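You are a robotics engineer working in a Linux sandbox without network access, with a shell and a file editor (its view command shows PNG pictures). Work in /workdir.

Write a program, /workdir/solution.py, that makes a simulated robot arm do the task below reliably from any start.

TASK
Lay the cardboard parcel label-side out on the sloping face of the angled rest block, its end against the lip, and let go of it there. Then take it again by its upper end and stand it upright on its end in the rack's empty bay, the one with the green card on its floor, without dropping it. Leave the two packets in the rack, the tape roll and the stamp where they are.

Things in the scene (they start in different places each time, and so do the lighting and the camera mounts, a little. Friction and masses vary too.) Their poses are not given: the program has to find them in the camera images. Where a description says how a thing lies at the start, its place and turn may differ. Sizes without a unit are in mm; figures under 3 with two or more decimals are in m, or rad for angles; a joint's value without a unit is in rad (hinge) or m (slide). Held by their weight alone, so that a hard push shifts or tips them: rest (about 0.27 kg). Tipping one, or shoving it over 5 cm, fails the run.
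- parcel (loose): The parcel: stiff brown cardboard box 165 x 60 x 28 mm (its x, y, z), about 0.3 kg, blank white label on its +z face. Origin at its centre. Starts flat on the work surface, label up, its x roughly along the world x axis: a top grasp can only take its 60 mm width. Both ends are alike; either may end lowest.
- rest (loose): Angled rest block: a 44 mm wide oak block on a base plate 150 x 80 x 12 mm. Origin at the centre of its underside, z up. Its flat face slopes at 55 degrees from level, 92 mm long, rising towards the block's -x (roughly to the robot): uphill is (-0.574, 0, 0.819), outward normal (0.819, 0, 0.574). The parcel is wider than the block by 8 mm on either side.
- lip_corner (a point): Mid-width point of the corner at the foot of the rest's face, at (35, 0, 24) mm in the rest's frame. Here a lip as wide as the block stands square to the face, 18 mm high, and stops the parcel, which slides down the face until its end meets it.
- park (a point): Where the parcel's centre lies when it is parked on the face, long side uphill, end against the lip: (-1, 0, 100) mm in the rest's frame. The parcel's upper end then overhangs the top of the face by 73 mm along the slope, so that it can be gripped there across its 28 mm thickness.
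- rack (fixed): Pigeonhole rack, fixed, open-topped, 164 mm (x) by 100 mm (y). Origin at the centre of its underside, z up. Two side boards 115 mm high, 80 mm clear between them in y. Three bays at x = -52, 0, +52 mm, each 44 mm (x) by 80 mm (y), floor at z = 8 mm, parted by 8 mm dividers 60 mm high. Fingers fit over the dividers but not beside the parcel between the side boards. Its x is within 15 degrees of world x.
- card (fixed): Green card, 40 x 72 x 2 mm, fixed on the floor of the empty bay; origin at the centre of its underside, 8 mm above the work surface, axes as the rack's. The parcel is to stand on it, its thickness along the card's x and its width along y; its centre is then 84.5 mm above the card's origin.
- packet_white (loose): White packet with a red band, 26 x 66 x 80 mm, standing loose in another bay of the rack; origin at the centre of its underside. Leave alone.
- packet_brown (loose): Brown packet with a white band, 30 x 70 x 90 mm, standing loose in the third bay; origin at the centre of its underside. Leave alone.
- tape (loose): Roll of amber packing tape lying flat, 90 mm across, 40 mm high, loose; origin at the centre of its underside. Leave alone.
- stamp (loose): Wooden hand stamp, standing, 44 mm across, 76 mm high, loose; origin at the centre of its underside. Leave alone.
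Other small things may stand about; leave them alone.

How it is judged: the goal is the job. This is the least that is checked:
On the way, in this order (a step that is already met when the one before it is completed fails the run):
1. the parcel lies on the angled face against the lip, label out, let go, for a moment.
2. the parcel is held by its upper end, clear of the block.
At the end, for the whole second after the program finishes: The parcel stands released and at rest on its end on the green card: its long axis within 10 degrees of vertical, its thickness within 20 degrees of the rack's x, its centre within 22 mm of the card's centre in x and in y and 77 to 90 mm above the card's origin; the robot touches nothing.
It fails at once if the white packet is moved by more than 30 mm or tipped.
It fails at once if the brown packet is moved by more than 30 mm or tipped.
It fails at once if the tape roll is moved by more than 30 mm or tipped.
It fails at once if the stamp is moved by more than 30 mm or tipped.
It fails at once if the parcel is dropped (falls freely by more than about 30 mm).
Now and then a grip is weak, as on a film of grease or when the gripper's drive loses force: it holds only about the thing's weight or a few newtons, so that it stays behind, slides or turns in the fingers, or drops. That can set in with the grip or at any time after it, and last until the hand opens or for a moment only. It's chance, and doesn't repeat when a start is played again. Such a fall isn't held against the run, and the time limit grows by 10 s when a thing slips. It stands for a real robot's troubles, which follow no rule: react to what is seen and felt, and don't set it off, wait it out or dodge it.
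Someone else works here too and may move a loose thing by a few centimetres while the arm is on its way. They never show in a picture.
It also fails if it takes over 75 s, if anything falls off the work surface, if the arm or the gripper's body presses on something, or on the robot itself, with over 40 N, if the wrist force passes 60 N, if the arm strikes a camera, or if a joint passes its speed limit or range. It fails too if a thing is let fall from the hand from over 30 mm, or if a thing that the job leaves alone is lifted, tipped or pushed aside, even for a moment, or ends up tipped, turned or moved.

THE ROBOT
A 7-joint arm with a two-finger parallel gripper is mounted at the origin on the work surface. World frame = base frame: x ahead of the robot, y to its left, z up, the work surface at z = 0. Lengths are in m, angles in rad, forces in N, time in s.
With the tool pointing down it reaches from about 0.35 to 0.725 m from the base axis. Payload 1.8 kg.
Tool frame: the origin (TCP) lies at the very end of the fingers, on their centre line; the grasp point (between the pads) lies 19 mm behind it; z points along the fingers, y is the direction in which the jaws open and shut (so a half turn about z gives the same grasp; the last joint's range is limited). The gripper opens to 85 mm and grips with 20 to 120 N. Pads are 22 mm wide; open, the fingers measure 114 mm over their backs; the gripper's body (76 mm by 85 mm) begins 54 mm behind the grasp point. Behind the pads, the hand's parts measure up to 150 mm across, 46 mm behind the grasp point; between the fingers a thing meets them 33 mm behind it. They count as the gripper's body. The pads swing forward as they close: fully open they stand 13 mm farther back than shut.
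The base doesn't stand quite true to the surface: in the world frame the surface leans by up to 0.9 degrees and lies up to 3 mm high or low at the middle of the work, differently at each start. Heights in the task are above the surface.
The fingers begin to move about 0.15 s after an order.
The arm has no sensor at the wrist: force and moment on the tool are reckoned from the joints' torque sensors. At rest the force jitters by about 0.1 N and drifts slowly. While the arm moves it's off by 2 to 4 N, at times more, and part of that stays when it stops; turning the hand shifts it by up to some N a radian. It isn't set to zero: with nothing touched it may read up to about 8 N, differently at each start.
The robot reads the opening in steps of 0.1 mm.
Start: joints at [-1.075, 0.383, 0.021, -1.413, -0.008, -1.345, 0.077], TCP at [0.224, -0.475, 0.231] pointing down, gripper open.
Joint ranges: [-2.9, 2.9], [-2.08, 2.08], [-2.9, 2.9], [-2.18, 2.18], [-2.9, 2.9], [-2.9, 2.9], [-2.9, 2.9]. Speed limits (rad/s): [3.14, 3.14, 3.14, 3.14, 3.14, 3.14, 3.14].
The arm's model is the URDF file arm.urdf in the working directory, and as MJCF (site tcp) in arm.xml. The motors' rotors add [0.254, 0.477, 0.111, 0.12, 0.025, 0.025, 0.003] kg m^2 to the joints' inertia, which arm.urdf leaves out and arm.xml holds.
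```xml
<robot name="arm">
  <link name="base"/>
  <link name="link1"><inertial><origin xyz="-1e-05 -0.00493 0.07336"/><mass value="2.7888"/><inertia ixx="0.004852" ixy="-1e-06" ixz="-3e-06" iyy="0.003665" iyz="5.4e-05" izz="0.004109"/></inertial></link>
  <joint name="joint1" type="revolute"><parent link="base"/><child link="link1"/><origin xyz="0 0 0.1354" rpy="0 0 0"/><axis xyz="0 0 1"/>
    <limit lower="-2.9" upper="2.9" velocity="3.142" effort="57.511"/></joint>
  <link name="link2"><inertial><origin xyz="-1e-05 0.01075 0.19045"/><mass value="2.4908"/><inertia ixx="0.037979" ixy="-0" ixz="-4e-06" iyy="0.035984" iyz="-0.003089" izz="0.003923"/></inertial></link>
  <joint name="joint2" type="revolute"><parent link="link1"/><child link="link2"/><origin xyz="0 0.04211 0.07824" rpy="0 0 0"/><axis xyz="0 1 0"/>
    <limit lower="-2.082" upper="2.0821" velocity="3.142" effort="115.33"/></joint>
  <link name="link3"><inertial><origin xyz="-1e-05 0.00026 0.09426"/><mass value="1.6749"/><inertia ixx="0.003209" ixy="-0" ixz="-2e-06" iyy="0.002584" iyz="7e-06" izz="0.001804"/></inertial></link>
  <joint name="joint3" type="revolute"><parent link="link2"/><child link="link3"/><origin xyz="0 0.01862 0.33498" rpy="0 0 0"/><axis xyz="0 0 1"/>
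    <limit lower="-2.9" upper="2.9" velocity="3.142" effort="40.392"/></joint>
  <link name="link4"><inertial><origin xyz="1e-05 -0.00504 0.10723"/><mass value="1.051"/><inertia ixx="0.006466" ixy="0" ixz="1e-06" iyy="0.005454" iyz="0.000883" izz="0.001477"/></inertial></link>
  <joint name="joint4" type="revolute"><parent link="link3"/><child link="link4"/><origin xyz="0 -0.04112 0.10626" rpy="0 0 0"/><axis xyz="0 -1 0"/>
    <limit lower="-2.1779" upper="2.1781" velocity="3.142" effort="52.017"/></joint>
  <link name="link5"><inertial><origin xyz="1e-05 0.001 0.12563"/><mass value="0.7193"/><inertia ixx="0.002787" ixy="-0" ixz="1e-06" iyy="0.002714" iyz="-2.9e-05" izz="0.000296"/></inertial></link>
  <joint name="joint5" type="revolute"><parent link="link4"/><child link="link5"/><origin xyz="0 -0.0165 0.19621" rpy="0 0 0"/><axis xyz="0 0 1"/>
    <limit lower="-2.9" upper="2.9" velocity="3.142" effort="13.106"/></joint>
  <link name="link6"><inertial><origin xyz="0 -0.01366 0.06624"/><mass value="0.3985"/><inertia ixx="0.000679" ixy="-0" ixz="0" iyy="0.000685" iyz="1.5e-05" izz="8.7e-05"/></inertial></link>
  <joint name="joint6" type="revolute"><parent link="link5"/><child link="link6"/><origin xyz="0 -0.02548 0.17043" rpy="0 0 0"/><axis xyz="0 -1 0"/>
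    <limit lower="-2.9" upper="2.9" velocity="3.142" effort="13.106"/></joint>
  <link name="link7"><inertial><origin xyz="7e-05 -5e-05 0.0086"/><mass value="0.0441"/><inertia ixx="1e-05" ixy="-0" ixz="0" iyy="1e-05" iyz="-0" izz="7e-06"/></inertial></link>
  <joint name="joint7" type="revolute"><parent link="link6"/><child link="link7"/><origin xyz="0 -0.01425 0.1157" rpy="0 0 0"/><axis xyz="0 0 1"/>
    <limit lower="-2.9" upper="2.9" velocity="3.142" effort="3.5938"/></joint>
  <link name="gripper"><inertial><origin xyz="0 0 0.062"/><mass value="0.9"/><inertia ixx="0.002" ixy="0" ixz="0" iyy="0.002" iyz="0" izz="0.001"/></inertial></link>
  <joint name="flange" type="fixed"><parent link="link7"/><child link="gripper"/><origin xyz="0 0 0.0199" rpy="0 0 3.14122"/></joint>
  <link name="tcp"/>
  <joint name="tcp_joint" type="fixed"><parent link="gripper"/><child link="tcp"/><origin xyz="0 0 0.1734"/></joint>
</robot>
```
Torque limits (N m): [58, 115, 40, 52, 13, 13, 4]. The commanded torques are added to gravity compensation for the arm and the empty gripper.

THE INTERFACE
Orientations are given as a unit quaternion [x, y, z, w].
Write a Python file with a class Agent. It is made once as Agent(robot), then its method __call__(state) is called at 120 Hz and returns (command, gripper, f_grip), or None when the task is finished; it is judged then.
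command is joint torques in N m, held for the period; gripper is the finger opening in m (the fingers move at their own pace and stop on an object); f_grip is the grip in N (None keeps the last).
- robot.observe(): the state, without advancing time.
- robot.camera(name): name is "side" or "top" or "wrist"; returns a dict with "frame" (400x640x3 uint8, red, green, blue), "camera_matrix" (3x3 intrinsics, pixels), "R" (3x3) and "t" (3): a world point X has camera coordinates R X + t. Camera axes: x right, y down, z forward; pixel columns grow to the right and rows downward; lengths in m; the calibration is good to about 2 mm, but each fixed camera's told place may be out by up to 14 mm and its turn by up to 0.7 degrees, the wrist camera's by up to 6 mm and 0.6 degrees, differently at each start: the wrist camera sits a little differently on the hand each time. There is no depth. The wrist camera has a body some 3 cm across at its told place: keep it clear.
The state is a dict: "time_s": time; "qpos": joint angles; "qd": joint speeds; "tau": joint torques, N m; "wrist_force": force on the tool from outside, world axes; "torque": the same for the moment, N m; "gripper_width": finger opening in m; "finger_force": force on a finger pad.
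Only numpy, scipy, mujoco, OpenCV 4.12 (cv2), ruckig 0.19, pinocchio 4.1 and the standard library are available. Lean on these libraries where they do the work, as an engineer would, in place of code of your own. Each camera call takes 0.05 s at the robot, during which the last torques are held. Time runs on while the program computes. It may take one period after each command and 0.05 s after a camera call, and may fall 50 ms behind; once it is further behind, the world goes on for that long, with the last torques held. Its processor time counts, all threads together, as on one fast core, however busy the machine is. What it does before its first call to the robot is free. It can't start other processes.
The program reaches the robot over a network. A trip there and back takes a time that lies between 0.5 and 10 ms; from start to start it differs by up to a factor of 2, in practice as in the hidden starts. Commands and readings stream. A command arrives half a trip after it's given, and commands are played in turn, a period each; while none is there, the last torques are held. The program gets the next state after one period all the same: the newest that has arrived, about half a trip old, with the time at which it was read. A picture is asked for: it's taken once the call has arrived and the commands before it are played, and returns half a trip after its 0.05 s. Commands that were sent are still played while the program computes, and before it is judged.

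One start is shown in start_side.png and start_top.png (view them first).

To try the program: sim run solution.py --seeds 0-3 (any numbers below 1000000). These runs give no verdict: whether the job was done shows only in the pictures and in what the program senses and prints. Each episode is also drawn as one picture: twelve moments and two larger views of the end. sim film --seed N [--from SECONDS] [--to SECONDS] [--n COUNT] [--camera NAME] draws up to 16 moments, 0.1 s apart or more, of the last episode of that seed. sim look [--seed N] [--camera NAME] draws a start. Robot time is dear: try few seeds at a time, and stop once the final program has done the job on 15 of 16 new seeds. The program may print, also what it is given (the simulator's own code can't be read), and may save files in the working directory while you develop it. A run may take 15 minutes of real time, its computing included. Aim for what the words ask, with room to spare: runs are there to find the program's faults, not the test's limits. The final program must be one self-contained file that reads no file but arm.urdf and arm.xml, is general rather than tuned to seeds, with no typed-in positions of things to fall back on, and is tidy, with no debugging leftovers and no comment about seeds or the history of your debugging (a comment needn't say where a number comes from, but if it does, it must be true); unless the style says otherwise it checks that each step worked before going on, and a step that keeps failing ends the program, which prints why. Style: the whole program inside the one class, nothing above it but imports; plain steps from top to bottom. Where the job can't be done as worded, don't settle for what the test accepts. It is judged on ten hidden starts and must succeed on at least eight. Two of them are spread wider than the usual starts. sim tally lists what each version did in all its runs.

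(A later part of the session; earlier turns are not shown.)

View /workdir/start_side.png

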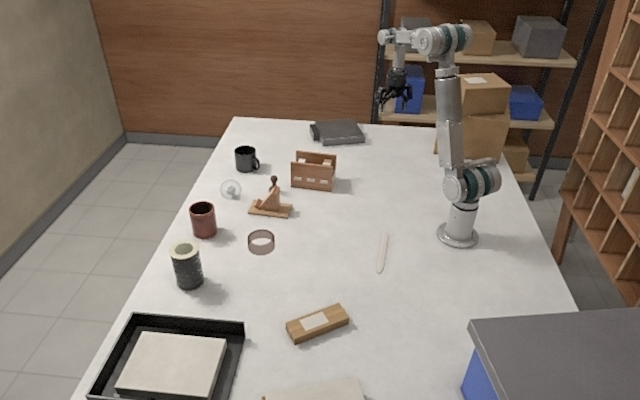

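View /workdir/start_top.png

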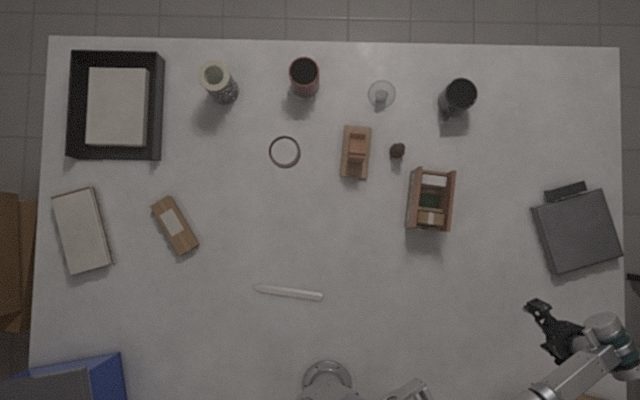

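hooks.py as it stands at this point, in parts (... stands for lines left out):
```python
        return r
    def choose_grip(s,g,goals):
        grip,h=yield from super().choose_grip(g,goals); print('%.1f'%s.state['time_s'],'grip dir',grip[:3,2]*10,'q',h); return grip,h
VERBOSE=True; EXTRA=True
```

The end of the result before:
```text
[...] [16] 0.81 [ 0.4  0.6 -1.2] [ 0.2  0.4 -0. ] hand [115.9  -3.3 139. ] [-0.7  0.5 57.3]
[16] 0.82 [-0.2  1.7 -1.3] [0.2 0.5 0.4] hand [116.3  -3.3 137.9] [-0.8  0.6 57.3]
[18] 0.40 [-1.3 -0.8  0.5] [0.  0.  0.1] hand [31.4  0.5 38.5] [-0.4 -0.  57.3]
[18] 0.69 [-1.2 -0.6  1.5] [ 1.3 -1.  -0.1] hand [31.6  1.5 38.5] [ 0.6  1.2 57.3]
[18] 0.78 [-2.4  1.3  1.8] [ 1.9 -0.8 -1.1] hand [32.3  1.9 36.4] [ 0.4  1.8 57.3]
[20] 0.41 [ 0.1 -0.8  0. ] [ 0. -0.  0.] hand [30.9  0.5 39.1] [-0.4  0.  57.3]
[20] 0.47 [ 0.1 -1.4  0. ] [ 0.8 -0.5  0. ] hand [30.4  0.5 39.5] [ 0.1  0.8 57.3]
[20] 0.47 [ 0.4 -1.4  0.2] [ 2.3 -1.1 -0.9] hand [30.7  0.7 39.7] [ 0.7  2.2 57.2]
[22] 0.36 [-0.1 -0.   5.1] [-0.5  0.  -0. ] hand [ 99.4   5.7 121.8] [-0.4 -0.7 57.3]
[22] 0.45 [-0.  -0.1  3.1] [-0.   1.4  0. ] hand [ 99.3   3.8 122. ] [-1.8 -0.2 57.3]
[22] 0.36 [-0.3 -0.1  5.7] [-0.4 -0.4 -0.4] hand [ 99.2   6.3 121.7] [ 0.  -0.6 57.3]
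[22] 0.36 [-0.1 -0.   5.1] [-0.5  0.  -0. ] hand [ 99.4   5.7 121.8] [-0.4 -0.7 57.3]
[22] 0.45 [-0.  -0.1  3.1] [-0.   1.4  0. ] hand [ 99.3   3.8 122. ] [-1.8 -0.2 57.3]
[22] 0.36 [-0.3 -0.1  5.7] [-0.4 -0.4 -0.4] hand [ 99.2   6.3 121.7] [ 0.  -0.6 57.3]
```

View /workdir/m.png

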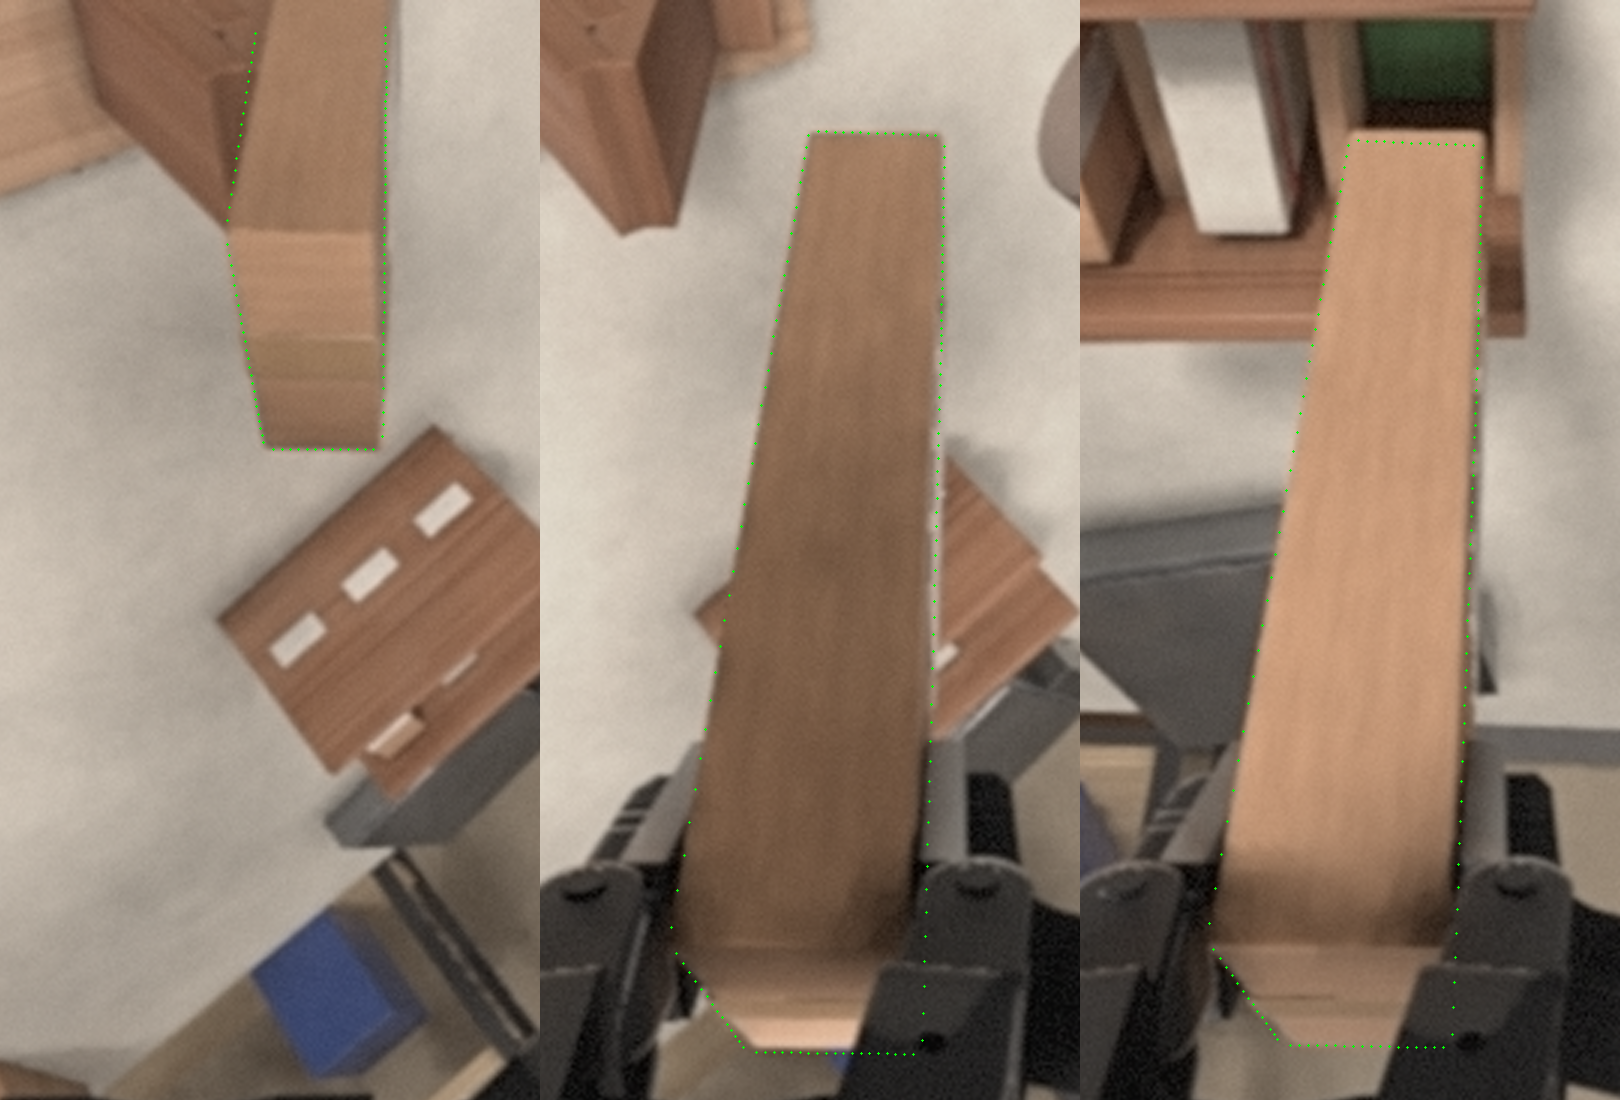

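```bash
cd /workdir; cat > t6.py <<'E'
from show import *
np.set_printoptions(precision=1,suppress=True,linewidth=200)
D,a,view=load(1); out=[]
card=np.array([(x+.052,y,.01) for x in (-.02,.02) for y in (-.036,.036)])
for i in (2,3,4,16,20,22):
    v=view(i)
    T,s=drain(a.fit([v],'rack',a.rack,(.01,.01,.001,.001,.001,.01))); d=inv(a.rack)@T
    P,N,px,n=a.match_edges(v,'rack',a.rack,4); off=((px-a.project(v,a.rack,P))*N).sum(1)
    print(i,'%.2f'%s,d[:3,3]*1e3,np.degrees(cv2.Rodrigues(d[:3,:3])[0].ravel()),'bias %.2f sd %.2f'%(np.median(off),off.std()))
    if i>=20:
        im=cv2.resize(v.frame[...,::-1],None,fx=4,fy=4,interpolation=cv2.INTER_CUBIC)
        pts=np.vstack([a.outline(v,'rack',a.rack)[0],card,[(x,y,.06) for x in (.022,.03,.074,.082) for y in np.linspace(-.04,.04,12)]])
        for p in a.project(v,a.rack,pts): cv2.circle(im,tuple((p*4+1.5).round().astype(int).tolist()),2,(0,255,0),-1)
        out.append(im[:750,200:1500])
cv2.imwrite('m.png',np.vstack(out))
E
python3 t6.py
```

View /workdir/m.png

```text
2 0.99 [ 0.  0. -0.] [ 0. -0. -0.] bias -0.08 sd 0.51
3 0.97 [-0.1 -0.  -0.1] [-0. -0.  0.] bias -0.15 sd 0.64
4 0.88 [0.1 0.1 0.2] [ 0. -0. -0.] bias 0.11 sd 0.55
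16 0.81 [-1.4 -0.5 -0.2] [ 0.  0. -0.] bias -0.07 sd 1.43
20 0.70 [-0.2  0.2  0. ] [-0. -0.  0.] bias -0.17 sd 0.53
22 0.73 [-0.2  0.   0.2] [-0.  0.  0.] bias 0.02 sd 0.66
```

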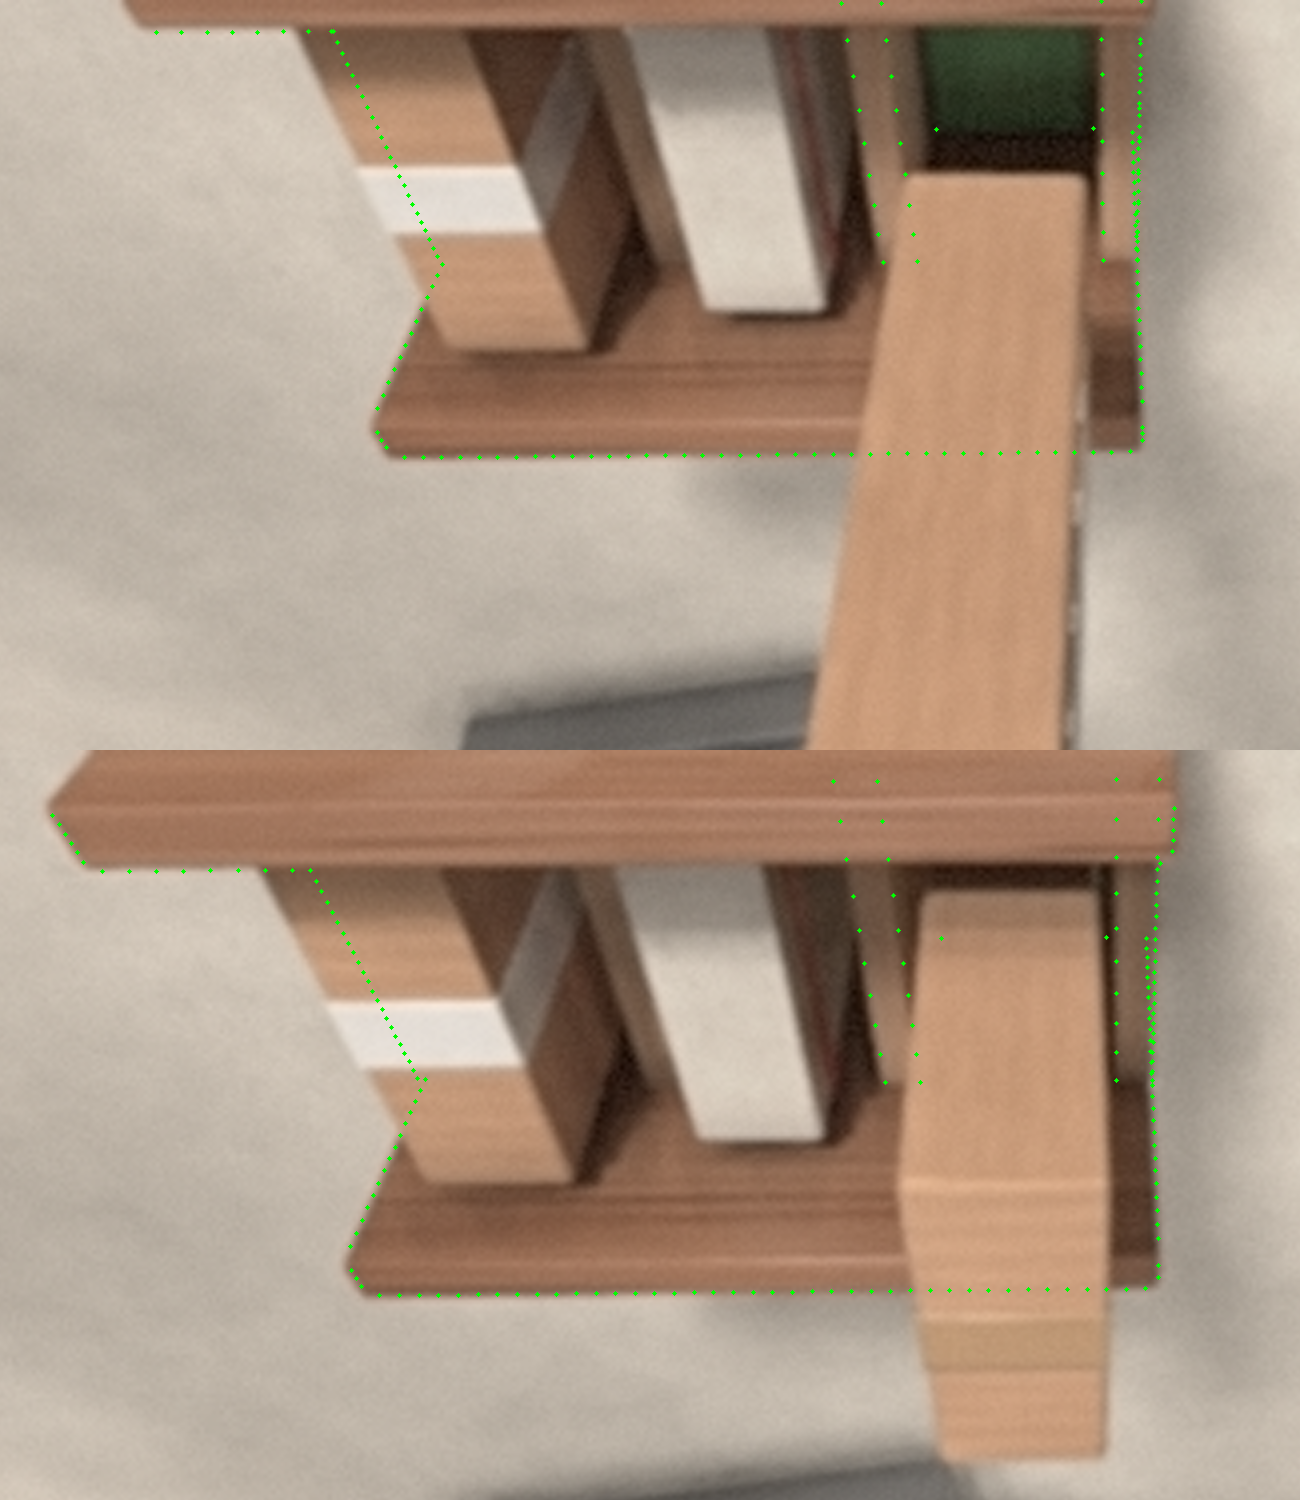

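```bash
cd /workdir; python3 - <<'E'
s=open('solution.py').read()
def rep(a,b):
    global s
    assert s.count(a)==1,(s.count(a),a); s=s.replace(a,b)
def between(a,b,new):
    global s
    i=s.index(a); j=s.index(b,i); s=s[:i]+new+s[j:]
between("    def job(self):","    def survey(self):",'''    def job(self):
        setbacks = 0
        while True:
            try:
                if self.bay is None:
                    yield from self.survey()
                elif self.in_hand is None:
                    yield from self.find_parcel_again()
                while self.in_hand is not None or not (self.laid and self.stands_in_bay()):
                    if self.in_hand is None:
                        yield from self.take()
                    if self.laid and self.held_width < 0.045:
                        yield from self.stand_in_rack()
                    else:
                        yield from self.lay_on_rest()
                print("Done: the parcel stands on the green card.")
                return
            except self.Setback as why:
                setbacks += 1
                if setbacks > self.MAX_SETBACKS:
                    print(f"Giving up: {why}.")
                    return
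                print(f"{self.state['time_s']:.1f} s: {why}; trying again.")

''')
between("    def measure_rest(self):","    def is_parked(self):",'''    def measure_rest(self):
        holding = self.in_hand is not None
        view = yield from self.look_at(self.rest[:3, 3], distance=0.36 if holding else 0.32, aside=0.42 * holding)
        if holding:
            yield from self.measure_in_hand(view)
        shifts = ((0, 0, 0), (0.03, 0, 0), (-0.03, 0, 0), (0, 0.03, 0), (0, -0.03, 0))
        rest, support = yield from self.best_fit(
            [view], "rest", [self.rest @ self.pose(shift) for shift in shifts], self.ON_SURFACE)
        if support < 0.55:
            raise self.Setback("the rest's outline does not match the picture")
        self.rest = rest

    def measure_parcel(self, views, guesses, spread):
        parcel, support = yield from self.best_fit(views, "parcel", guesses, spread)
        if support < 0.5:
            raise self.Setback("the parcel is not where it should be")
        self.parcel = parcel

    def take(self):
        """Grip the parcel, across its width if it lies flat and else by its upper end, and lift it."""
        lies_flat = abs(self.parcel[2, 2]) > 0.8
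        grips = self.width_grips() if lies_flat else self.end_grips()
        goals = self.standing_poses() if self.laid and not lies_flat else self.parked_poses()
        spread = (0.03, 0.03, 0.002, 0.01, 0.01, 0.2) if lies_flat else (0.002, 0.004, 0.002, 0.01, 0.01, 0.015)
        for _ in range(4):
            grip, hover = yield from self.choose_grip(grips, goals)
            yield from self.move_joints(hover)
            planned = self.parcel
            yield from self.measure_parcel([(yield from self.picture("wrist"))], [planned], spread)
            if self.distance(planned, self.parcel) < 0.012:
                break
        else:
            raise self.Setback("the parcel does not stay still")

        hand = self.parcel @ grip
        approach, lift = self.approach_and_lift(hand)
        yield from self.move_straight(self.shift(hand, 0.55 * approach), 0.2)
        planned = self.parcel
        yield from self.measure_parcel([(yield from self.picture("wrist"))], [planned], spread)
        if self.distance(planned, self.parcel) > 0.006:
            raise self.Setback("the parcel has moved")
        hand = self.parcel @ grip
        if (yield from self.move_straight(hand, 0.09, guard=14)):
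            raise self.Setback("the hand met something on its way down to the parcel")
        yield from self.settle()

        yield from self.move_fingers(0.0)
        if abs(self.state["gripper_width"] - (0.060 if lies_flat else 0.028)) > 0.006:
            raise self.Setback("the fingers did not close on the parcel")
        self.held_width = self.state["gripper_width"]
        self.in_hand = inv(self.hand()) @ self.parcel
        self.in_hand[1, 3] = 0.0
        self.origin = SimpleNamespace(pose=self.shift(self.parcel, 0.002 * self.UP), way_out=lift, cost=0)
        yield from self.move_straight(self.shift(hand, lift), 0.15)

    def lay_on_rest(self):
        """Lower the parcel along the face to the lip, let go and check that it lies there."""
        yield from self.measure_rest()
        goal, view = yield from self.carry(self.parked_poses())
        yield from self.set_down(goal)
        if not self.is_parked():
            raise self.Setback("the parcel did not come to lie against the lip")
        self.laid = self.laid or self.parcel[2, 2] > 0

    def stand_in_rack(self):
        """Lower the parcel into the empty bay until it meets the card, let go and check that it stands."""
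        yield from self.measure_in_hand((yield from self.picture("wrist")))
        goal, _ = yield from self.carry(self.standing_poses())
        hand = goal.pose @ inv(self.in_hand)
        yield from self.move_straight(self.shift(hand, goal.way_out), 0.1)
        yield from self.settle()
        if not (yield from self.move_straight(self.shift(hand, 0.012 * self.UP), 0.09, guard=10)):
            yield from self.settle()
            yield from self.move_straight(self.shift(hand, -0.006 * self.UP), 0.015, guard=5)
        if self.hand()[2, 3] > hand[2, 3] + 0.025:
            yield from self.move_straight(self.shift(hand, goal.way_out), 0.1)
            raise self.Setback("the parcel met something on its way into the bay")
        yield from self.let_go()
        yield from self.move_straight(self.shift(hand, 0.7 * goal.way_out), 0.15)
        view = yield from self.picture("wrist")
        yield from self.measure_parcel([view], [goal.pose], (0.003, 0.006, 0.006, 0.05, 0.01, 0.01))
        if not self.stands_in_bay():
            raise self.Setback("the parcel does not stand on the card")

    def carry(self, goals):
        """Bring the parcel over one of the goals. If this grip reaches none, put it back to take it anew."""
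        for _ in range(3):
            goal, hover = self.choose_goal(goals)
            if goal is None:
                break
            yield from self.move_joints(hover)
            before = self.in_hand
            view = yield from self.picture("wrist")
            yield from self.measure_in_hand(view)
            if self.distance(before, self.in_hand) < 0.008:
                self.parcel = goal.pose
                return goal, view
        goal, hover = self.choose_goal([self.origin])
        if goal is not None:
            yield from self.move_joints(hover)
            yield from self.measure_in_hand((yield from self.picture("wrist")))
            yield from self.set_down(goal)
        raise self.Setback("the parcel cannot be put in its place with this grip")

    def set_down(self, goal):
        """Lower the parcel to the goal, let go, back off and see where it lies."""
        hand = goal.pose @ inv(self.in_hand)
        if not (yield from self.move_straight(self.shift(hand, 0.2 * goal.way_out), 0.12, guard=12)):
            yield from self.move_straight(hand, 0.04, guard=8)
        if self.hand()[2, 3] > hand[2, 3] + 0.02:
            yield from self.move_straight(self.shift(hand, goal.way_out), 0.1)
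            raise self.Setback("the parcel met something on its way down")
        yield from self.settle()
        yield from self.let_go()
        self.parcel = goal.pose
        yield from self.move_straight(self.shift(hand, 1.1 * goal.way_out), 0.2)
        view = yield from self.picture("wrist")
        yield from self.measure_parcel([view], [goal.pose], (0.006, 0.008, 0.003, 0.01, 0.01, 0.05))

    def measure_in_hand(self, view):
        """Update where the parcel sits between the pads: it may slide along them and turn about their axis."""
        jaws = np.abs(self.in_hand[1, :3]) > 0.7
        grasp_point = self.pose((0, 0, -0.015))
        guesses = [view.hand @ grasp_point @ self.pose(turn=(0, np.radians(turn), 0)) @ inv(grasp_point) @ self.in_hand
                   for turn in (0, 10, -10, 25, -25, 45, -45)]
        snug = np.r_[np.full(3, 0.002), np.full(3, 0.015)]
        parcel, support = yield from self.fit([view], "parcel", guesses[0], snug)
        if support < 0.8:
            loose = np.r_[np.where(jaws, 0.002, 0.012), np.where(jaws, 0.15, 0.015)]
            slid, better = yield from self.best_fit([view], "parcel", guesses, loose)
            if better > support + 0.1:
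                parcel, support = slid, better
        self.check_grip()
        if support < 0.4:
            raise self.Setback("the parcel's place in the fingers cannot be made out")
        self.in_hand = inv(view.hand) @ parcel

    def find_parcel_again(self):
        """Back off and look where the parcel should be; failing that, search the whole surface for it."""
        yield from self.let_go()
        if self.hand()[2, 3] < self.hand(self.q_clear)[2, 3] - 0.01:
            yield from self.move_straight(self.hand(self.q_clear), 0.2)
        view = yield from self.picture("wrist")
        spread = (0.015, 0.015, 0.003, 0.015, 0.015, 0.1)
        parcel, support = yield from self.best_fit([view], "parcel", [self.parcel], spread)
        if support < 0.75:
            parcel = yield from self.search_for_parcel()
        self.parcel = parcel
        self.laid = self.laid or (self.is_parked() and parcel[2, 2] > 0)

    def search_for_parcel(self):
        yield from self.move_joints(self.q_home)
        top = yield from self.picture("top")
        raise self.Setback("no search yet")

    def let_go(self):
        self.in_hand = self.held_width = None
        yield from self.move_fingers(self.OPEN)

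''')
rep('''        self.bay = bay
        yield from self.measure_parcel([self.parcel @ s for s in self.symmetries[:2]], self.ON_SURFACE)
''','''        self.bay = bay
        view = yield from self.look_at(self.parcel[:3, 3])
        yield from self.measure_parcel([view], [self.parcel @ s for s in self.symmetries[:2]], self.ON_SURFACE)
''')
rep('''        if not options:
            raise self.Setback("the parcel cannot be put in its place with this grip")
        return min(options, key=lambda option: option[0])[1:]
''','''        options.append((1000, None, None))
        return min(options, key=lambda option: option[0])[1:]
''')
between("    def refit(self","    def fit(self",'''    def best_fit(self, views, thing, guesses, spread):
        """Fit the thing near each guess in turn, then farther out, until its outline matches well."""
        best = (None, -1)
        for reach, guess in product((16, 64), guesses):
            best = max(best, (yield from self.fit(views, thing, guess, spread, reach)), key=lambda fit: fit[1])
            if best[1] > 0.88:
                break
        return best

''')
rep("for view, (points, normals, pixels, _) in zip(views, matches)])","for view, (points, normals, pixels) in zip(views, matches)])")
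rep("matches = [self.match_edges(view, thing, pose, step) for view in views]","matches = [self.match_edges(view, thing, pose, step)[:3] for view in views]")
between("        matches = [self.match_edges(view, thing, pose, 2)","    def match_edges",'''        hits = misses = 0
        for view in views:
            points, _, _, missed = self.match_edges(view, thing, pose, 2)
            # An edge that is missing in front of or behind other wood counts for little
            others = np.zeros(view.grey.shape, np.uint8)
            held = None if self.in_hand is None else view.hand @ self.in_hand
            for other, at in (("rack", self.rack), ("rest", self.rest), ("parcel", held)):
                if other != thing and at is not None:
                    others |= self.silhouette(view, other, at)
            u, v = missed.round().astype(int).T
            hits, misses = hits + len(points), misses + np.sum(1 - 0.85 * others[v, u])
        return pose, hits / max(hits + misses, 40)

''')
rep('''where brown gives way to grey or white."""''','''where brown gives way to grey or white.

        Returns the points that have one, their normals, those places, and the pixels beside the points without."""''')
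rep("return points, normals, normals, 0","return points, normals, normals, normals")
rep("brown, grey = self.sample(view.brown, lines), self.sample(view.grey, lines)","brown, hidden = self.sample(view.brown, lines), self.sample(view.fingers, lines)[:, 4:-4] > 0")
rep('''        lit = grey[:, 8:] > 0.28
''','')
rep("(brown[:, 8:] < 0.4 * brown[:, :-8]) & lit","(brown[:, 8:] < 0.45 * brown[:, :-8]) & ~hidden")
rep("        return points[rows], normals[rows], pixels[rows] + offsets[:, None] * normals[rows], lit[:, reach].sum()",
"        missed = lines[~is_edge.any(axis=1) & ~hidden[:, reach], reach + 8]\n        return points[rows], normals[rows], pixels[rows] + offsets[:, None] * normals[rows], missed")
rep('''        u, v = beyond[keep].round()''','''        if thing == "parcel":
            # A face seen edge-on blurs the outline
            eye, half = inv(view.world_to_camera @ pose)[:3, 3], self.shapes["parcel"][0].max(axis=0)
            edge_on = (np.abs(eye) > half) & (np.abs(eye) < half + 0.15 * norm(eye))
            keep &= ~(edge_on & (points * np.sign(eye) > half - 1e-6)).any(axis=1)
        u, v = beyond[keep].round()''')
between("        view = SimpleNamespace(camera=camera","    def green_bay",'''        grey = cv2.cvtColor(rgb, cv2.COLOR_RGB2GRAY)
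        fingers, hand = np.zeros(grey.shape, np.uint8), None
        if camera == "wrist":
            fingers[225:] = cv2.dilate(np.uint8(cv2.blur(grey[225:], (3, 3)) < 0.22), np.ones((13, 13)))
            if self.mount is None:
                self.mount = inv(world_to_camera @ self.hand())
            hand = inv(self.mount @ world_to_camera)
        yield
        return SimpleNamespace(camera=camera, matrix=np.array(shot["camera_matrix"]), world_to_camera=world_to_camera,
                               hand=hand, rgb=rgb, grey=grey, brown=rgb[..., 0] - rgb[..., 2], fingers=fingers)

''')
rep('''        if self.mount is None:
            view = yield from self.picture("wrist")
            self.mount = inv(view.world_to_camera @ self.hand())
''','')
rep('''        top = yield from self.picture("top")
        flat =''','''        yield from self.move_joints(self.q_home)
        yield from self.picture("wrist")
        top = yield from self.picture("top")
        flat =''')
rep('''            q = self.posture(hand)
            if q is not None:''','''            hand[2, 3] += max(0.14 - self.lowest(hand), 0)
            q = self.posture(hand)
            if q is not None:''')
between("        low_points = [(0, y, 0)","        arch =",'''        heights = np.array([self.lowest(hand) for hand in hands])
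''')
rep('''        yield from self.follow(path)

''','''        self.q_clear = q
        yield from self.follow(path)

    def lowest(self, hand):
        """Height of the lowest fingertip, or of the held parcel's lowest corner."""
        if self.in_hand is None:
            return hand[2, 3] - 0.055 * abs(hand[2, 1])
        return self.apply(hand @ self.in_hand, self.shapes["parcel"][0])[:, 2].min()

''')
rep('''        if self.parcel_lost():
            raise self.Setback("the parcel slipped out of the fingers")
        return touched
''','''        self.check_grip()
        return touched

    def check_grip(self):
        if self.parcel_lost():
            self.in_hand = self.held_width = None
            raise self.Setback("the parcel slipped out of the fingers")
''')
rep("self.q_ref = self.q_motor = self.q_home = None","self.q_ref = self.q_motor = self.q_home = self.q_clear = None")
rep("self.rack = self.rest = self.parcel = self.bay = None","self.rack = self.rest = self.parcel = self.bay = self.origin = None")
rep('''                    best = (score, pose)
                yield
''','''                    best = (score, pose)
            yield
''')
rep('''        self.opening, widths = opening, []
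''','''        if opening == self.opening:
            return
        self.opening, widths = opening, []
''')
open('solution.py','w').write(s)
E
sed -i 's/VERBOSE=True/VERBOSE=True/' hooks.py; sh go.sh 1-4
```

```text
seed 1: ran (37.29 s, 0.05 s of it while the program computed)
  peaks (forces smoothed over 0.04 s; joint_speed as a share of its limit): {'wrist_N': 7.03, 'joint_speed': 0.69}
  printed:
    data/run002_9050.pk
    5.5 rack  32 sup 0.99 [ 536.7 -310.4   -1.5] d [  7.6 -14.9  -1.5] [ 0.   0.2 -2.5]
    5.6 rack  16 sup 0.93 [ 537.9 -316.4   -0.6] d [ 1.5 -5.9  0.9] [-0.2  0.4  0.1] [-4.   2.7  1.9] [-0.2 -0.   0. ] [   9.3    2.3 1000. ]
    6.8 rest  16 sup 1.00 [536.1 -77.8   0.3] d [  3.1 -20.3   0.4] [-0.  -0.  -4.4]
    8.2 parcel  16 sup 1.00 [539.  200.7  14.4] d [ 12.9 -15.1   0.4] [ 0.  -0.  -0.8]
    8.2 grip dir [ 4.2 -0.  -9.1] q [ 0.6  0.4 -0.1 -1.8 -0.4 -0.7  1. ]
    9.5 parcel  16 sup 1.00 [537.9 200.5  14.7] d [-1.  -0.5  0.3] [-0.   0.   0.1]
    10.4 parcel  16 sup 1.00 [537.8 200.5  14.8] d [-0.1  0.1  0.1] [-0.   0.1 -0. ]
    15.1 parcel held 16 sup 1.00 [518.3 102.3 234.4] d [ 0.8 -0.2  0.5] [0.1 0.8 0.3]
    15.2 rest held 16 sup 0.94 [536.6 -79.1  -1.1] d [ 0.1 -1.4 -1.5] [-0.  -0.1  0.2]
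    16.8 parcel held 16 sup 0.96 [491.7 -90.4 222.5] d [ 0.1 -0.1  0.5] [-0.1  0.4  0.1]
    20.9 parcel  16 sup 0.99 [533.8 -78.1  99.5] d [ 0.7  1.6 -2.9] [-0.  -0.2  0.3]
    21.0 grip dir [9.8 1.7 0. ] q [-0.5  0.1 -0.  -1.9  0.7 -1.   0.4]
    22.6 parcel  16 sup 0.98 [533.5 -78.6  99.2] d [ 0.  -0.3 -0.5] [-0.  -0.3 -0.2]
    23.7 parcel  16 sup 0.99 [533.7 -78.5  99.5] d [-0.1 -0.   0.4] [-0.1 -0.4 -0.3]
    28.1 parcel held 16 sup 1.00 [493.3 -84.9 229.2] d [-0.1  0.9 -0.2] [-0.1 -0.4 -0. ]
    29.8 parcel held 16 sup 0.65 [ 539.7 -315.6  227.4] d [ 0.1 -0.2  0.1] [-0.  -0.2 -0.1]
    29.9 parcel held 16 sup 0.65 [ 539.9 -315.4  227. ] d [ 0.4 -0.1  0.3] [-0.  -0.2 -0.3]
    29.9 parcel held 16 sup 0.45 [ 539.2 -326.5  230.1] d [-2.4 -1.3 -0. ] [ 0.   0.  -1.5]
    29.9 parcel held 16 sup 0.65 [ 539.9 -315.4  227. ] d [  0.3 -10.4   0.3] [ -0.   -0.2 -10.2]
    30.0 parcel held 16 sup 0.25 [ 538.9 -346.4  235.9] d [-2.1 -7.3  0.5] [-0.   0.1  7. ]
    30.0 parcel held 16 sup 0.17 [ 540.3 -288.6  229.5] d [ 5.9 -0.2 -0.5] [-0.1 -0.1 -2.2]
    30.1 parcel held 16 sup 0.07 [ 538.1 -357.6  243.4] d [-2.  -1.   0.1] [-0. -0. -1.]
    30.1 parcel held 16 sup 0.12 [ 541.5 -271.4  246.9] d [ 3.4  1.9 -0.3] [ 0.  -0.1 -0.4]
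    30.2 parcel held 64 sup 0.56 [ 539.6 -335.2  228.1] d [ -0.6 -19.8   0.8] [-0.2  0.1 -5.1]
    30.3 parcel held 64 sup 0.40 [ 539.2 -337.4  229. ] d [  0.5 -11.8   0.5] [0.  0.  3.8]
    30.3 parcel held 64 sup 0.65 [ 539.9 -315.4  227. ] d [  0.3 -10.4   0.3] [ -0.   -0.2 -10.2]
    30.4 parcel held 64 sup 0.28 [ 539.  -331.   232.2] d [-5.3  8.2  0. ] [0.  0.  7.7]
    30.5 parcel held 64 sup 0.17 [ 540.3 -288.6  229.6] d [ 5.8 -0.2 -0.5] [-0.1 -0.1 -2.5]
    30.6 parcel held 64 sup 0.07 [ 537.9 -357.9  240.8] d [ 0.   0.7 -0.1] [0.  0.  0.7]
    30.6 parcel held 64 sup 0.50 [ 540.9 -286.2  241.8] d [ -3.5 -12.3  -0.2] [-0.1 -0.1  4.5]
    34.0 touch 5 at [0.1 0.2 7.5]
    35.9 parcel  16 sup 0.55 [ 539.5 -315.9   92. ] d [-0.1  0.4  0.7] [-0.1  0.  -0. ]
    36.0 parcel  64 sup 0.55 [ 539.5 -315.9   92. ] d [-0.1  0.4  0.7] [-0.1  0.  -0. ]
    Done: the parcel stands on the green card.
seed 2: ran (37.89 s, 0.22 s of it while the program computed)
  peaks (forces smoothed over 0.04 s; joint_speed as a share of its limit): {'wrist_N': 6.75, 'joint_speed': 0.68}; upsets: ['parcel was moved 19 mm at 7.3 s']
  printed:
    data/run002_9046.pk
    5.3 rack  32 sup 1.00 [ 457.3 -228.4   -6.4] d [-18.1  -2.2  -6.4] [-0. -0. -3.]
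    5.4 rack  16 sup 0.99 [ 463.8 -228.2   -3.6] d [6.3 1.7 2.8] [ 0.4 -0.1  0.1] [1.6 4.1 4.5] [-0.1  0.1  0.1] [  -2.6   -6.2 1000. ]
    6.6 rest  16 sup 1.00 [615.5 -26.8   0.3] d [-10.8  -1.9   0.3] [-0.  -0.  -4.3]
    8.1 parcel  16 sup 1.00 [450.  321.3  17.8] d [  7.6 -12.8   3.9] [-0.  -0.   1.7]
    8.2 grip dir [-5.   0.  -8.7] q [ 0.5  0.7  0.1 -1.1  0.3 -1.6 -2.4]
    10.4 parcel  16 sup 0.98 [451.3 320.   17.8] d [ 1.6 -0.9 -0. ] [-0.  -0.1  0. ]
    11.4 parcel  16 sup 0.96 [451.3 320.   17.7] d [-0.  -0.  -0.1] [ 0.  -0.2  0. ]
    16.7 parcel held 16 sup 0.96 [578.7 150.2 231.7] d [ 0.9 -0.9 -2.5] [ 0.1 -1.1 -0.4]
    16.7 rest held 16 sup 0.99 [614.5 -28.2  -0.6] d [-0.6 -1.5 -0.8] [ 0.  -0.2  0. ]
    18.2 parcel held 16 sup 0.96 [565.5 -16.5 222.5] d [-0.1 -0.1 -0.1] [ 0.  -0.3 -0.2]
    22.4 parcel  16 sup 0.99 [614.2 -29.8 101.1] d [-2.1  0.9  0.9] [ 0.   0.3 -0.1]
    22.4 grip dir [-9.4  3.4 -0. ] q [ 0.5  0.2 -0.1 -1.9 -0.8 -0.9 -0.3]
    24.3 parcel  16 sup 0.78 [611.9 -28.7  99.8] d [ 0.4 -0.5 -2.8] [-0.   0.3 -0. ]
    24.4 parcel  64 sup 0.78 [611.9 -28.7  99.8] d [ 0.4 -0.5 -2.8] [-0.   0.3 -0. ]
    25.8 parcel  16 sup 0.87 [611.7 -28.7  99.8] d [ 0.1  0.1 -0.2] [0. 0. 0.]
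    25.9 parcel  64 sup 0.87 [611.7 -28.7  99.8] d [ 0.1  0.1 -0.2] [0. 0. 0.]
    29.4 parcel held 16 sup 0.91 [569.6 -20.3 230. ] d [ 0.3 -0.  -0.3] [0.1 0.2 0.1]
    31.4 parcel held 16 sup 0.87 [ 414.6 -215.5  224.1] d [ 0.1 -0.4  0.3] [-0.1  0.1  0.3]
    34.6 touch 5 at [ 0.3 -0.3  8.5]
    36.5 parcel  16 sup 0.85 [ 411.8 -219.    89.1] d [ 0.2  2.1 -0.7] [0.2 0.  0. ]
    36.6 parcel  64 sup 0.85 [ 411.8 -219.    89.1] d [ 0.2  2.1 -0.7] [0.2 0.  0. ]
    Done: the parcel stands on the green card.
seed 3: ran (48.03 s, 0.31 s of it while the program computed)
  peaks (forces smoothed over 0.04 s; joint_speed as a share of its limit): {'wrist_N': 11.86, 'joint_speed': 0.69}; upsets: ['parcel was moved 25 mm at 6.0 s']
  printed:
    data/run004_9047.pk
    5.1 rack  32 sup 0.96 [ 515.8 -401.5   -3.5] d [-3.1 10.5 -3.5] [-0.1 -0.1  0.3]
    5.1 rack  16 sup 0.93 [ 517.3 -401.6   -4.2] d [ 1.5  0.1 -0.7] [ 0.4 -0.5 -0. ] [0.4 1.3 0.3] [ 0.  -0.1 -0. ] [-11.3  -4.3 999.9]
    7.0 rest  16 sup 1.00 [553.5  28.2  -0.1] d [-1.1  9.7 -0.1] [ 0.  -0.   2.7]
    8.5 parcel  16 sup 0.13 [447.1 252.1  13. ] d [-9.4  0.6 -0.8] [ 0.   0.  -3.5]
    8.5 parcel  16 sup 0.25 [448.8 234.7  12.6] d [10.8 16.8 -1.3] [ 0.  0. -4.]
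    8.6 parcel  64 sup 1.00 [443.6 284.5  14. ] d [-7.2 33.1  0. ] [-0. -0. -4.]
    8.8 grip dir [ 2.6 -0.  -9.7] q [ 0.7  0.3 -0.  -1.8 -0.2 -0.8  0.8]
    10.1 parcel  16 sup 1.00 [443.  284.5  13.5] d [-0.6  0.1 -0.5] [-0.  -0.1  0. ]
    11.0 parcel  16 sup 0.93 [443.1 284.4  13.9] d [ 0.  -0.1  0.4] [-0.   0.1 -0. ]
    15.5 parcel held 16 sup 0.99 [503.3 200.1 233.7] d [ 0.3 -0.   0.3] [0.  0.9 0.2]
    15.6 rest held 16 sup 0.99 [553.   28.1   0.3] d [-0.5 -0.1  0.3] [-0.1 -0.2  0. ]
    17.4 parcel held 16 sup 0.98 [501.2  25.3 222.7] d [ 0.1 -0.   0.3] [0.  0.3 0.1]
    21.5 parcel  16 sup 0.99 [550.9  28.4  98.3] d [ 4.4  0.7 -2.2] [-0.  -0.1  0.1]
    21.7 grip dir [7.7 6.4 0. ] q [-0.5  0.1  0.  -2.   1.  -1.2  0.3]
    24.0 parcel  16 sup 0.90 [550.   28.   97.2] d [ 0.4 -0.3 -1.4] [-0.  -0.2 -0. ]
    25.0 parcel  16 sup 0.96 [550.2  27.9  97.9] d [-0.5 -0.1  0.6] [-0.  -0.4 -0.2]
    28.9 parcel held 16 sup 0.74 [506.7  30.1 228.4] d [-0.3  0.6 -0.1] [ 0.  -0.1  0.1]
    29.0 parcel held 16 sup 0.74 [506.7  30.5 228.5] d [-0.4  1.  -0. ] [ 0.  -0.  -0.3]
    29.0 parcel held 16 sup 0.73 [504.6  29.3 231. ] d [-6.3 10.  -0.3] [0.  0.2 9. ]
    29.1 parcel held 16 sup 0.70 [508.3  31.2 226.8] d [ 2.9 -9.7  0.1] [-0.  -0.2 -9.6]
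    29.1 parcel held 16 sup 0.57 [504.9  23.6 228.3] d [-8.7 19.6 -1.9] [ 0.   0.7 21.7]
    29.1 parcel held 16 sup 0.55 [502.4  36.1 237. ] d [ -7.7 -17.    1.6] [ -0.3  -0.7 -22.2]
    29.2 parcel held 16 sup 0.03 [503.9 -15.2 235.3] d [ 0.1  3.5 -0.3] [ 0.  -0.  -1.5]
    29.2 parcel held 16 sup 0.10 [491.   72.7 246. ] d [ 3.7  0.1 -0.3] [ 0.  -0.1  1.1]
    29.3 parcel held 64 sup 0.74 [506.7  30.5 228.6] d [-0.4  1.  -0. ] [ 0.  -0.  -0.3]
    29.4 parcel held 64 sup 0.73 [504.6  29.3 231. ] d [-6.3 10.  -0.3] [0.  0.2 9. ]
    29.4 parcel held 64 sup 0.70 [508.3  31.2 226.8] d [ 2.9 -9.7  0.1] [-0.  -0.2 -9.6]
    29.5 parcel held 64 sup 0.94 [500.3  26.9 235.8] d [-18.1  19.2  -0.9] [-0.   0.5 22.5]
    32.1 parcel held 16 sup 0.47 [ 567.3 -411.   224.5] d [-0.  -0.1  0.5] [-0. -0. -0.]
    32.1 parcel held 16 sup 0.70 [ 569.5 -406.3  216.1] d [ 8.5 -5.1 -0.8] [ 0.1  0.2 -1.9]
    32.2 parcel held 16 sup 0.55 [ 569.3 -402.6  221.9] d [ 1.8  0.7 -0.1] [ 0.  -0.  -0.9]
    32.2 parcel held 16 sup 0.50 [ 566.8 -412.1  226.8] d [-1.3 -7.7  0.7] [-0.1 -0.3 -8.4]
    32.2 parcel held 16 sup 0.42 [ 571.3 -395.3  219.9] d [ 2.3  8.3 -0.7] [0.  0.2 4. ]
    32.3 parcel held 16 sup 0.10 [ 564.9 -424.2  219.5] d [  9.2 -12.8   0.6] [-0.1 -0.  -0.8]
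    32.3 parcel held 16 sup 0.15 [ 574.5 -374.7  227.4] d [ 2.6  5.8 -0.4] [ 0.  -0.  -1.8]
    32.4 parcel held 16 sup 0.30 [ 562.  -446.8  231.8] d [11.7 -8.6 -0.4] [ 0.1 -0.1  6.3]
    32.4 parcel held 64 sup 0.72 [ 569.6 -406.3  215.9] d [ 8.7 -5.1 -0.9] [ 0.1  0.2 -1.8]
    32.5 parcel held 64 sup 0.55 [ 569.3 -402.6  221.8] d [ 1.8  0.7 -0.1] [ 0.  -0.  -0.9]
    32.6 parcel held 64 sup 0.75 [ 569.5 -406.7  213.4] d [ 11.  -15.7  -0.9] [  0.1   0.1 -10.8]
    32.7 parcel held 64 sup 0.42 [ 571.3 -395.4  219.9] d [ 2.3  8.3 -0.7] [0.  0.2 4. ]
    32.7 parcel held 64 sup 0.56 [ 569.7 -406.7  211.3] d [  9.1 -32.7  -1.1] [  0.   -0.1 -24.6]
    32.8 parcel held 64 sup 0.15 [ 574.3 -377.3  227.1] d [ 0.9  7.7 -0.7] [ 0.1 -0.1 -1.8]
    32.9 parcel held 64 sup 0.00 [ 563.1 -435.6  237.7] d [ -0.4 -12.5   0.3] [-0.   0.   2.8]
    34.2 parcel held 16 sup 0.57 [ 565.4 -410.8  224.3] d [-0.   0.  -0.1] [0.  0.1 0. ]
    34.2 parcel held 16 sup 0.53 [ 565.3 -411.   224.3] d [-0.   0.3 -0. ] [0.  0.  0.3]
    34.3 parcel held 16 sup 0.35 [ 566.9 -404.3  223.8] d [-0.2  4.4 -0.4] [0.  0.1 2.4]
    34.3 parcel held 16 sup 0.53 [ 564.1 -413.8  226. ] d [-1.2 -7.6  0.7] [-0.1 -0.2 -8. ]
    34.4 parcel held 16 sup 0.10 [ 569.4 -392.8  226.1] d [-2.   8.7 -0.8] [ 0.1  0.  -0.1]
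    34.4 parcel held 16 sup 0.11 [ 561.6 -426.2  228. ] d [ -0.3 -11.2   1. ] [-0.1  0.  -1.5]
    34.4 parcel held 16 sup 0.20 [ 573.3 -366.7  236.7] d [ 0.9  2.7 -0.2] [ 0. -0. -1.]
    34.5 parcel held 16 sup 0.25 [ 558.2 -449.5  239.4] d [ 2.3 -7.5  0.3] [0.  0.1 4.6]
    34.6 parcel held 64 sup 0.52 [ 565.3 -411.   224.3] d [-0.   0.3 -0. ] [0.  0.  0.3]
    34.6 parcel held 64 sup 0.35 [ 566.9 -404.4  223.8] d [-0.2  4.4 -0.4] [0.  0.1 2.3]
    34.7 parcel held 64 sup 0.53 [ 564.1 -413.8  226. ] d [-1.2 -7.6  0.7] [-0.1 -0.2 -7.9]
    34.8 parcel held 64 sup 0.23 [ 569.3 -392.4  228.5] d [-3.9  7.3 -0.8] [ 0.1  0.  -0.1]
    34.9 parcel held 64 sup 0.11 [ 561.7 -424.9  232.6] d [ -5.1 -10.4   1.1] [-0.1 -0.  -2.4]
    34.9 parcel held 64 sup 0.23 [ 573.3 -366.5  236.7] d [ 1.   2.4 -0.1] [ 0.  -0.  -0.8]
    35.0 parcel held 64 sup 0.25 [ 559.1 -444.2  237.7] d [ -0.3 -12.5   0.3] [-0.   0.   3.7]
    36.1 touch 10 at [ 0.4 -5.2 90. ]
    37.0 s: the parcel met something on its way into the bay; trying again.
    37.7 parcel held 16 sup 0.53 [ 566.2 -410.1  222.2] d [-0.  0. -0.] [0. 0. 0.]
    37.7 parcel held 16 sup 0.55 [ 566.1 -410.2  222.2] d [-0.   0.1 -0. ] [0.  0.  0.2]
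    37.8 parcel held 16 sup 0.35 [ 567.7 -403.4  221.7] d [-0.2  4.2 -0.4] [0.  0.1 2.3]
    37.8 parcel held 16 sup 0.53 [ 564.9 -412.9  223.9] d [-1.2 -7.7  0.7] [-0.1 -0.2 -8. ]
    37.9 parcel held 16 sup 0.30 [ 570.2 -391.3  227. ] d [-4.4  6.7 -0.7] [0.1 0.  0.2]
    37.9 parcel held 16 sup 0.71 [ 563.1 -416.7  226.8] d [ -4.9 -18.8   1.7] [ -0.2  -0.5 -20.9]
    37.9 parcel held 16 sup 0.17 [ 574.1 -365.8  235. ] d [ 0.8  2.2 -0.1] [ 0.  -0.  -0.7]
    38.0 parcel held 16 sup 0.35 [ 559.  -448.6  237. ] d [ 2.3 -7.8  0.3] [0.  0.1 4.7]
    38.1 parcel held 64 sup 0.53 [ 566.1 -410.1  222.2] d [-0.   0.1 -0. ] [0.  0.  0.2]
    38.1 parcel held 64 sup 0.55 [ 567.4 -407.2  222.1] d [-1.3  7.9 -0.7] [0.  0.3 8.5]
    38.2 parcel held 64 sup 0.53 [ 564.9 -412.9  223.9] d [-1.2 -7.7  0.7] [-0.1 -0.2 -8.1]
    38.3 parcel held 64 sup 0.30 [ 570.2 -391.4  227. ] d [-4.4  6.8 -0.7] [0.1 0.  0.2]
    38.4 parcel held 64 sup 0.12 [ 562.3 -424.9  234.4] d [-8.4 -8.2  1.1] [-0.1  0.  -2.7]
    38.4 parcel held 64 sup 0.23 [ 574.1 -366.5  234.9] d [ 0.4  2.7 -0.2] [ 0.  -0.  -0.7]
    38.5 parcel held 64 sup 0.15 [ 559.9 -443.6  235.7] d [ -0.3 -12.3   0.3] [-0.   0.   3.8]
    39.9 parcel held 16 sup 0.55 [ 568.1 -410.9  225. ] d [ 1.  -0.7 -0.1] [-0.1 -0.2 -0.2]
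    39.9 parcel held 16 sup 0.75 [ 568.  -411.   223.4] d [ 2.6 -0.6  0. ] [-0.   0.  -1.7]
    40.0 parcel held 16 sup 0.33 [ 569.6 -403.   225.2] d [ 0.   1.6 -0.1] [ 0.  -0.  -0.8]
    40.0 parcel held 16 sup 0.74 [ 568.2 -410.5  223.5] d [  2.8 -11.9  -0.3] [  0.    0.  -11.2]
    40.1 parcel held 16 sup 0.35 [ 571.5 -396.1  232. ] d [-7.7  7.2 -0.9] [0.1 0.1 3.9]
    40.1 parcel held 16 sup 0.07 [ 564.4 -427.   226.3] d [  4.4 -11.3   0.6] [-0.1 -0.1  0.2]
    40.1 parcel held 16 sup 0.20 [ 575.1 -373.3  238.5] d [-4.2  2.9 -0.5] [ 0.1 -0.1 -0.8]
    40.2 parcel held 16 sup 0.28 [ 560.6 -451.4  240.8] d [ 6.6 -5.1 -0.3] [ 0.  -0.1  4.1]
    40.3 parcel held 64 sup 0.62 [ 568.9 -409.2  221.3] d [ 4.8 -2.6 -0.5] [ 0.   0.1 -2.1]
    40.3 parcel held 64 sup 0.47 [ 569.2 -404.5  233.8] d [-8.7  1.6 -0.2] [ 0.  -0.  -1.6]
    40.4 parcel held 64 sup 0.73 [ 568.2 -410.5  223.5] d [  2.8 -11.9  -0.3] [  0.    0.  -11.2]
    40.5 parcel held 64 sup 0.38 [ 571.5 -396.1  232. ] d [-7.6  7.1 -0.9] [0.1 0.1 4. ]
    40.6 parcel held 64 sup 0.72 [ 568.7 -409.6  223.7] d [ -0.8 -28.6  -0.7] [  0.1  -0.  -25.4]
    40.6 parcel held 64 sup 0.17 [ 575.  -375.5  238.3] d [-5.6  4.7 -0.8] [ 0.1 -0.1 -0.9]
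    40.7 parcel held 64 sup 0.04 [ 560.4 -450.3  249. ] d [-0. -0.  0.] [0. 0. 0.]
    44.6 touch 5 at [ 0.7 -0.8  8.3]
    46.6 parcel  16 sup 0.82 [ 565.9 -413.7   90. ] d [-1.2  3.1  1.1] [ 0.  0. -0.]
    46.7 parcel  64 sup 0.82 [ 565.9 -413.7   90. ] d [-1.2  3.1  1.1] [ 0.  0. -0.]
    Done: the parcel stands on the green card.
seed 4: ran (37.71 s, 0.24 s of it while the program computed)
  peaks (forces smoothed over 0.04 s; joint_speed as a share of its limit): {'wrist_N': 7.35, 'joint_speed': 0.68}
  printed:
    data/run002_9049.pk
    5.6 rack  32 sup 0.99 [ 537.4 -385.9   -3. ] d [14.5 -2.2 -3. ] [0.  0.1 1. ]
    5.7 rack  16 sup 0.99 [ 537.8 -387.     1.4] d [ 0.5 -1.   4.4] [-0.1  0.2  0. ] [-0.3 -0.7  4.5] [-0.2  0.   0. ] [   5.6    1.  1000. ]
    6.9 rest  16 sup 1.00 [571.1 -66.9   1.2] d [11.9  2.   1.2] [-0.   0.   5.8]
    8.4 parcel  16 sup 1.00 [560.2 307.4  14.7] d [ 5.  -0.7  0.7] [-0.  -0.   1.4]
    8.4 grip dir [ 4.2 -0.  -9.1] q [ 0.7  0.5 -0.1 -1.6 -0.3 -0.7  0.9]
    9.7 parcel  16 sup 1.00 [560.2 306.4  15.3] d [-0.1 -1.   0.6] [-0.  0.  0.]
    10.6 parcel  16 sup 1.00 [560.1 306.4  15.5] d [-0.1  0.   0.2] [-0.   0.1 -0. ]
    15.4 parcel held 16 sup 0.97 [548.9 109.2 234.2] d [ 1.  -0.4 -0.2] [-0.   0.9  0.1]
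    15.4 rest held 16 sup 0.99 [571.6 -67.7   0.6] d [ 0.7 -0.6 -0.5] [ 0.1 -0.1  0.1]
    17.2 parcel held 16 sup 0.95 [525.3 -56.4 223.9] d [0.2 0.  0.2] [-0.1  0.4 -0. ]
    21.3 parcel  16 sup 0.99 [568.7 -65.3  99.9] d [ 1.6  1.5 -4.1] [-0.  -0.3 -0.1]
    21.5 grip dir [ 9.4 -3.4 -0. ] q [ 1.3  0.4 -1.1 -1.9 -0.3 -0.7  2.4]
    23.6 parcel  16 sup 1.00 [568.9 -65.9  99.7] d [ 0.3 -0.5  0.2] [-0.1  0.  -0. ]
    25.2 parcel  16 sup 1.00 [569.1 -65.9  99.5] d [0.3 0.  0.1] [-0.1  0.  -0. ]
    28.8 parcel held 16 sup 0.86 [527.7 -57.6 228.8] d [ 0.1 -0.  -0.6] [-0.4 -0.2 -0.1]
    31.0 parcel held 16 sup 0.96 [ 590.  -394.7  229.1] d [-0.   0.1  0.1] [0.2 0.  0. ]
    34.3 touch 5 at [0.9 0.5 6.9]
    36.3 parcel  16 sup 0.92 [ 594.4 -390.1   94.1] d [-0.5  5.6  3.9] [ 0.1  0.  -0.1]
    Done: the parcel stands on the green card.
seed 1 drawn, picture: /workdir/pics/film_6_1.png
seed 2 drawn, picture: /workdir/pics/film_6_2.png
seed 3 drawn, picture: /workdir/pics/film_6_3.png
seed 4 drawn, picture: /workdir/pics/film_6_4.png
4 run
```

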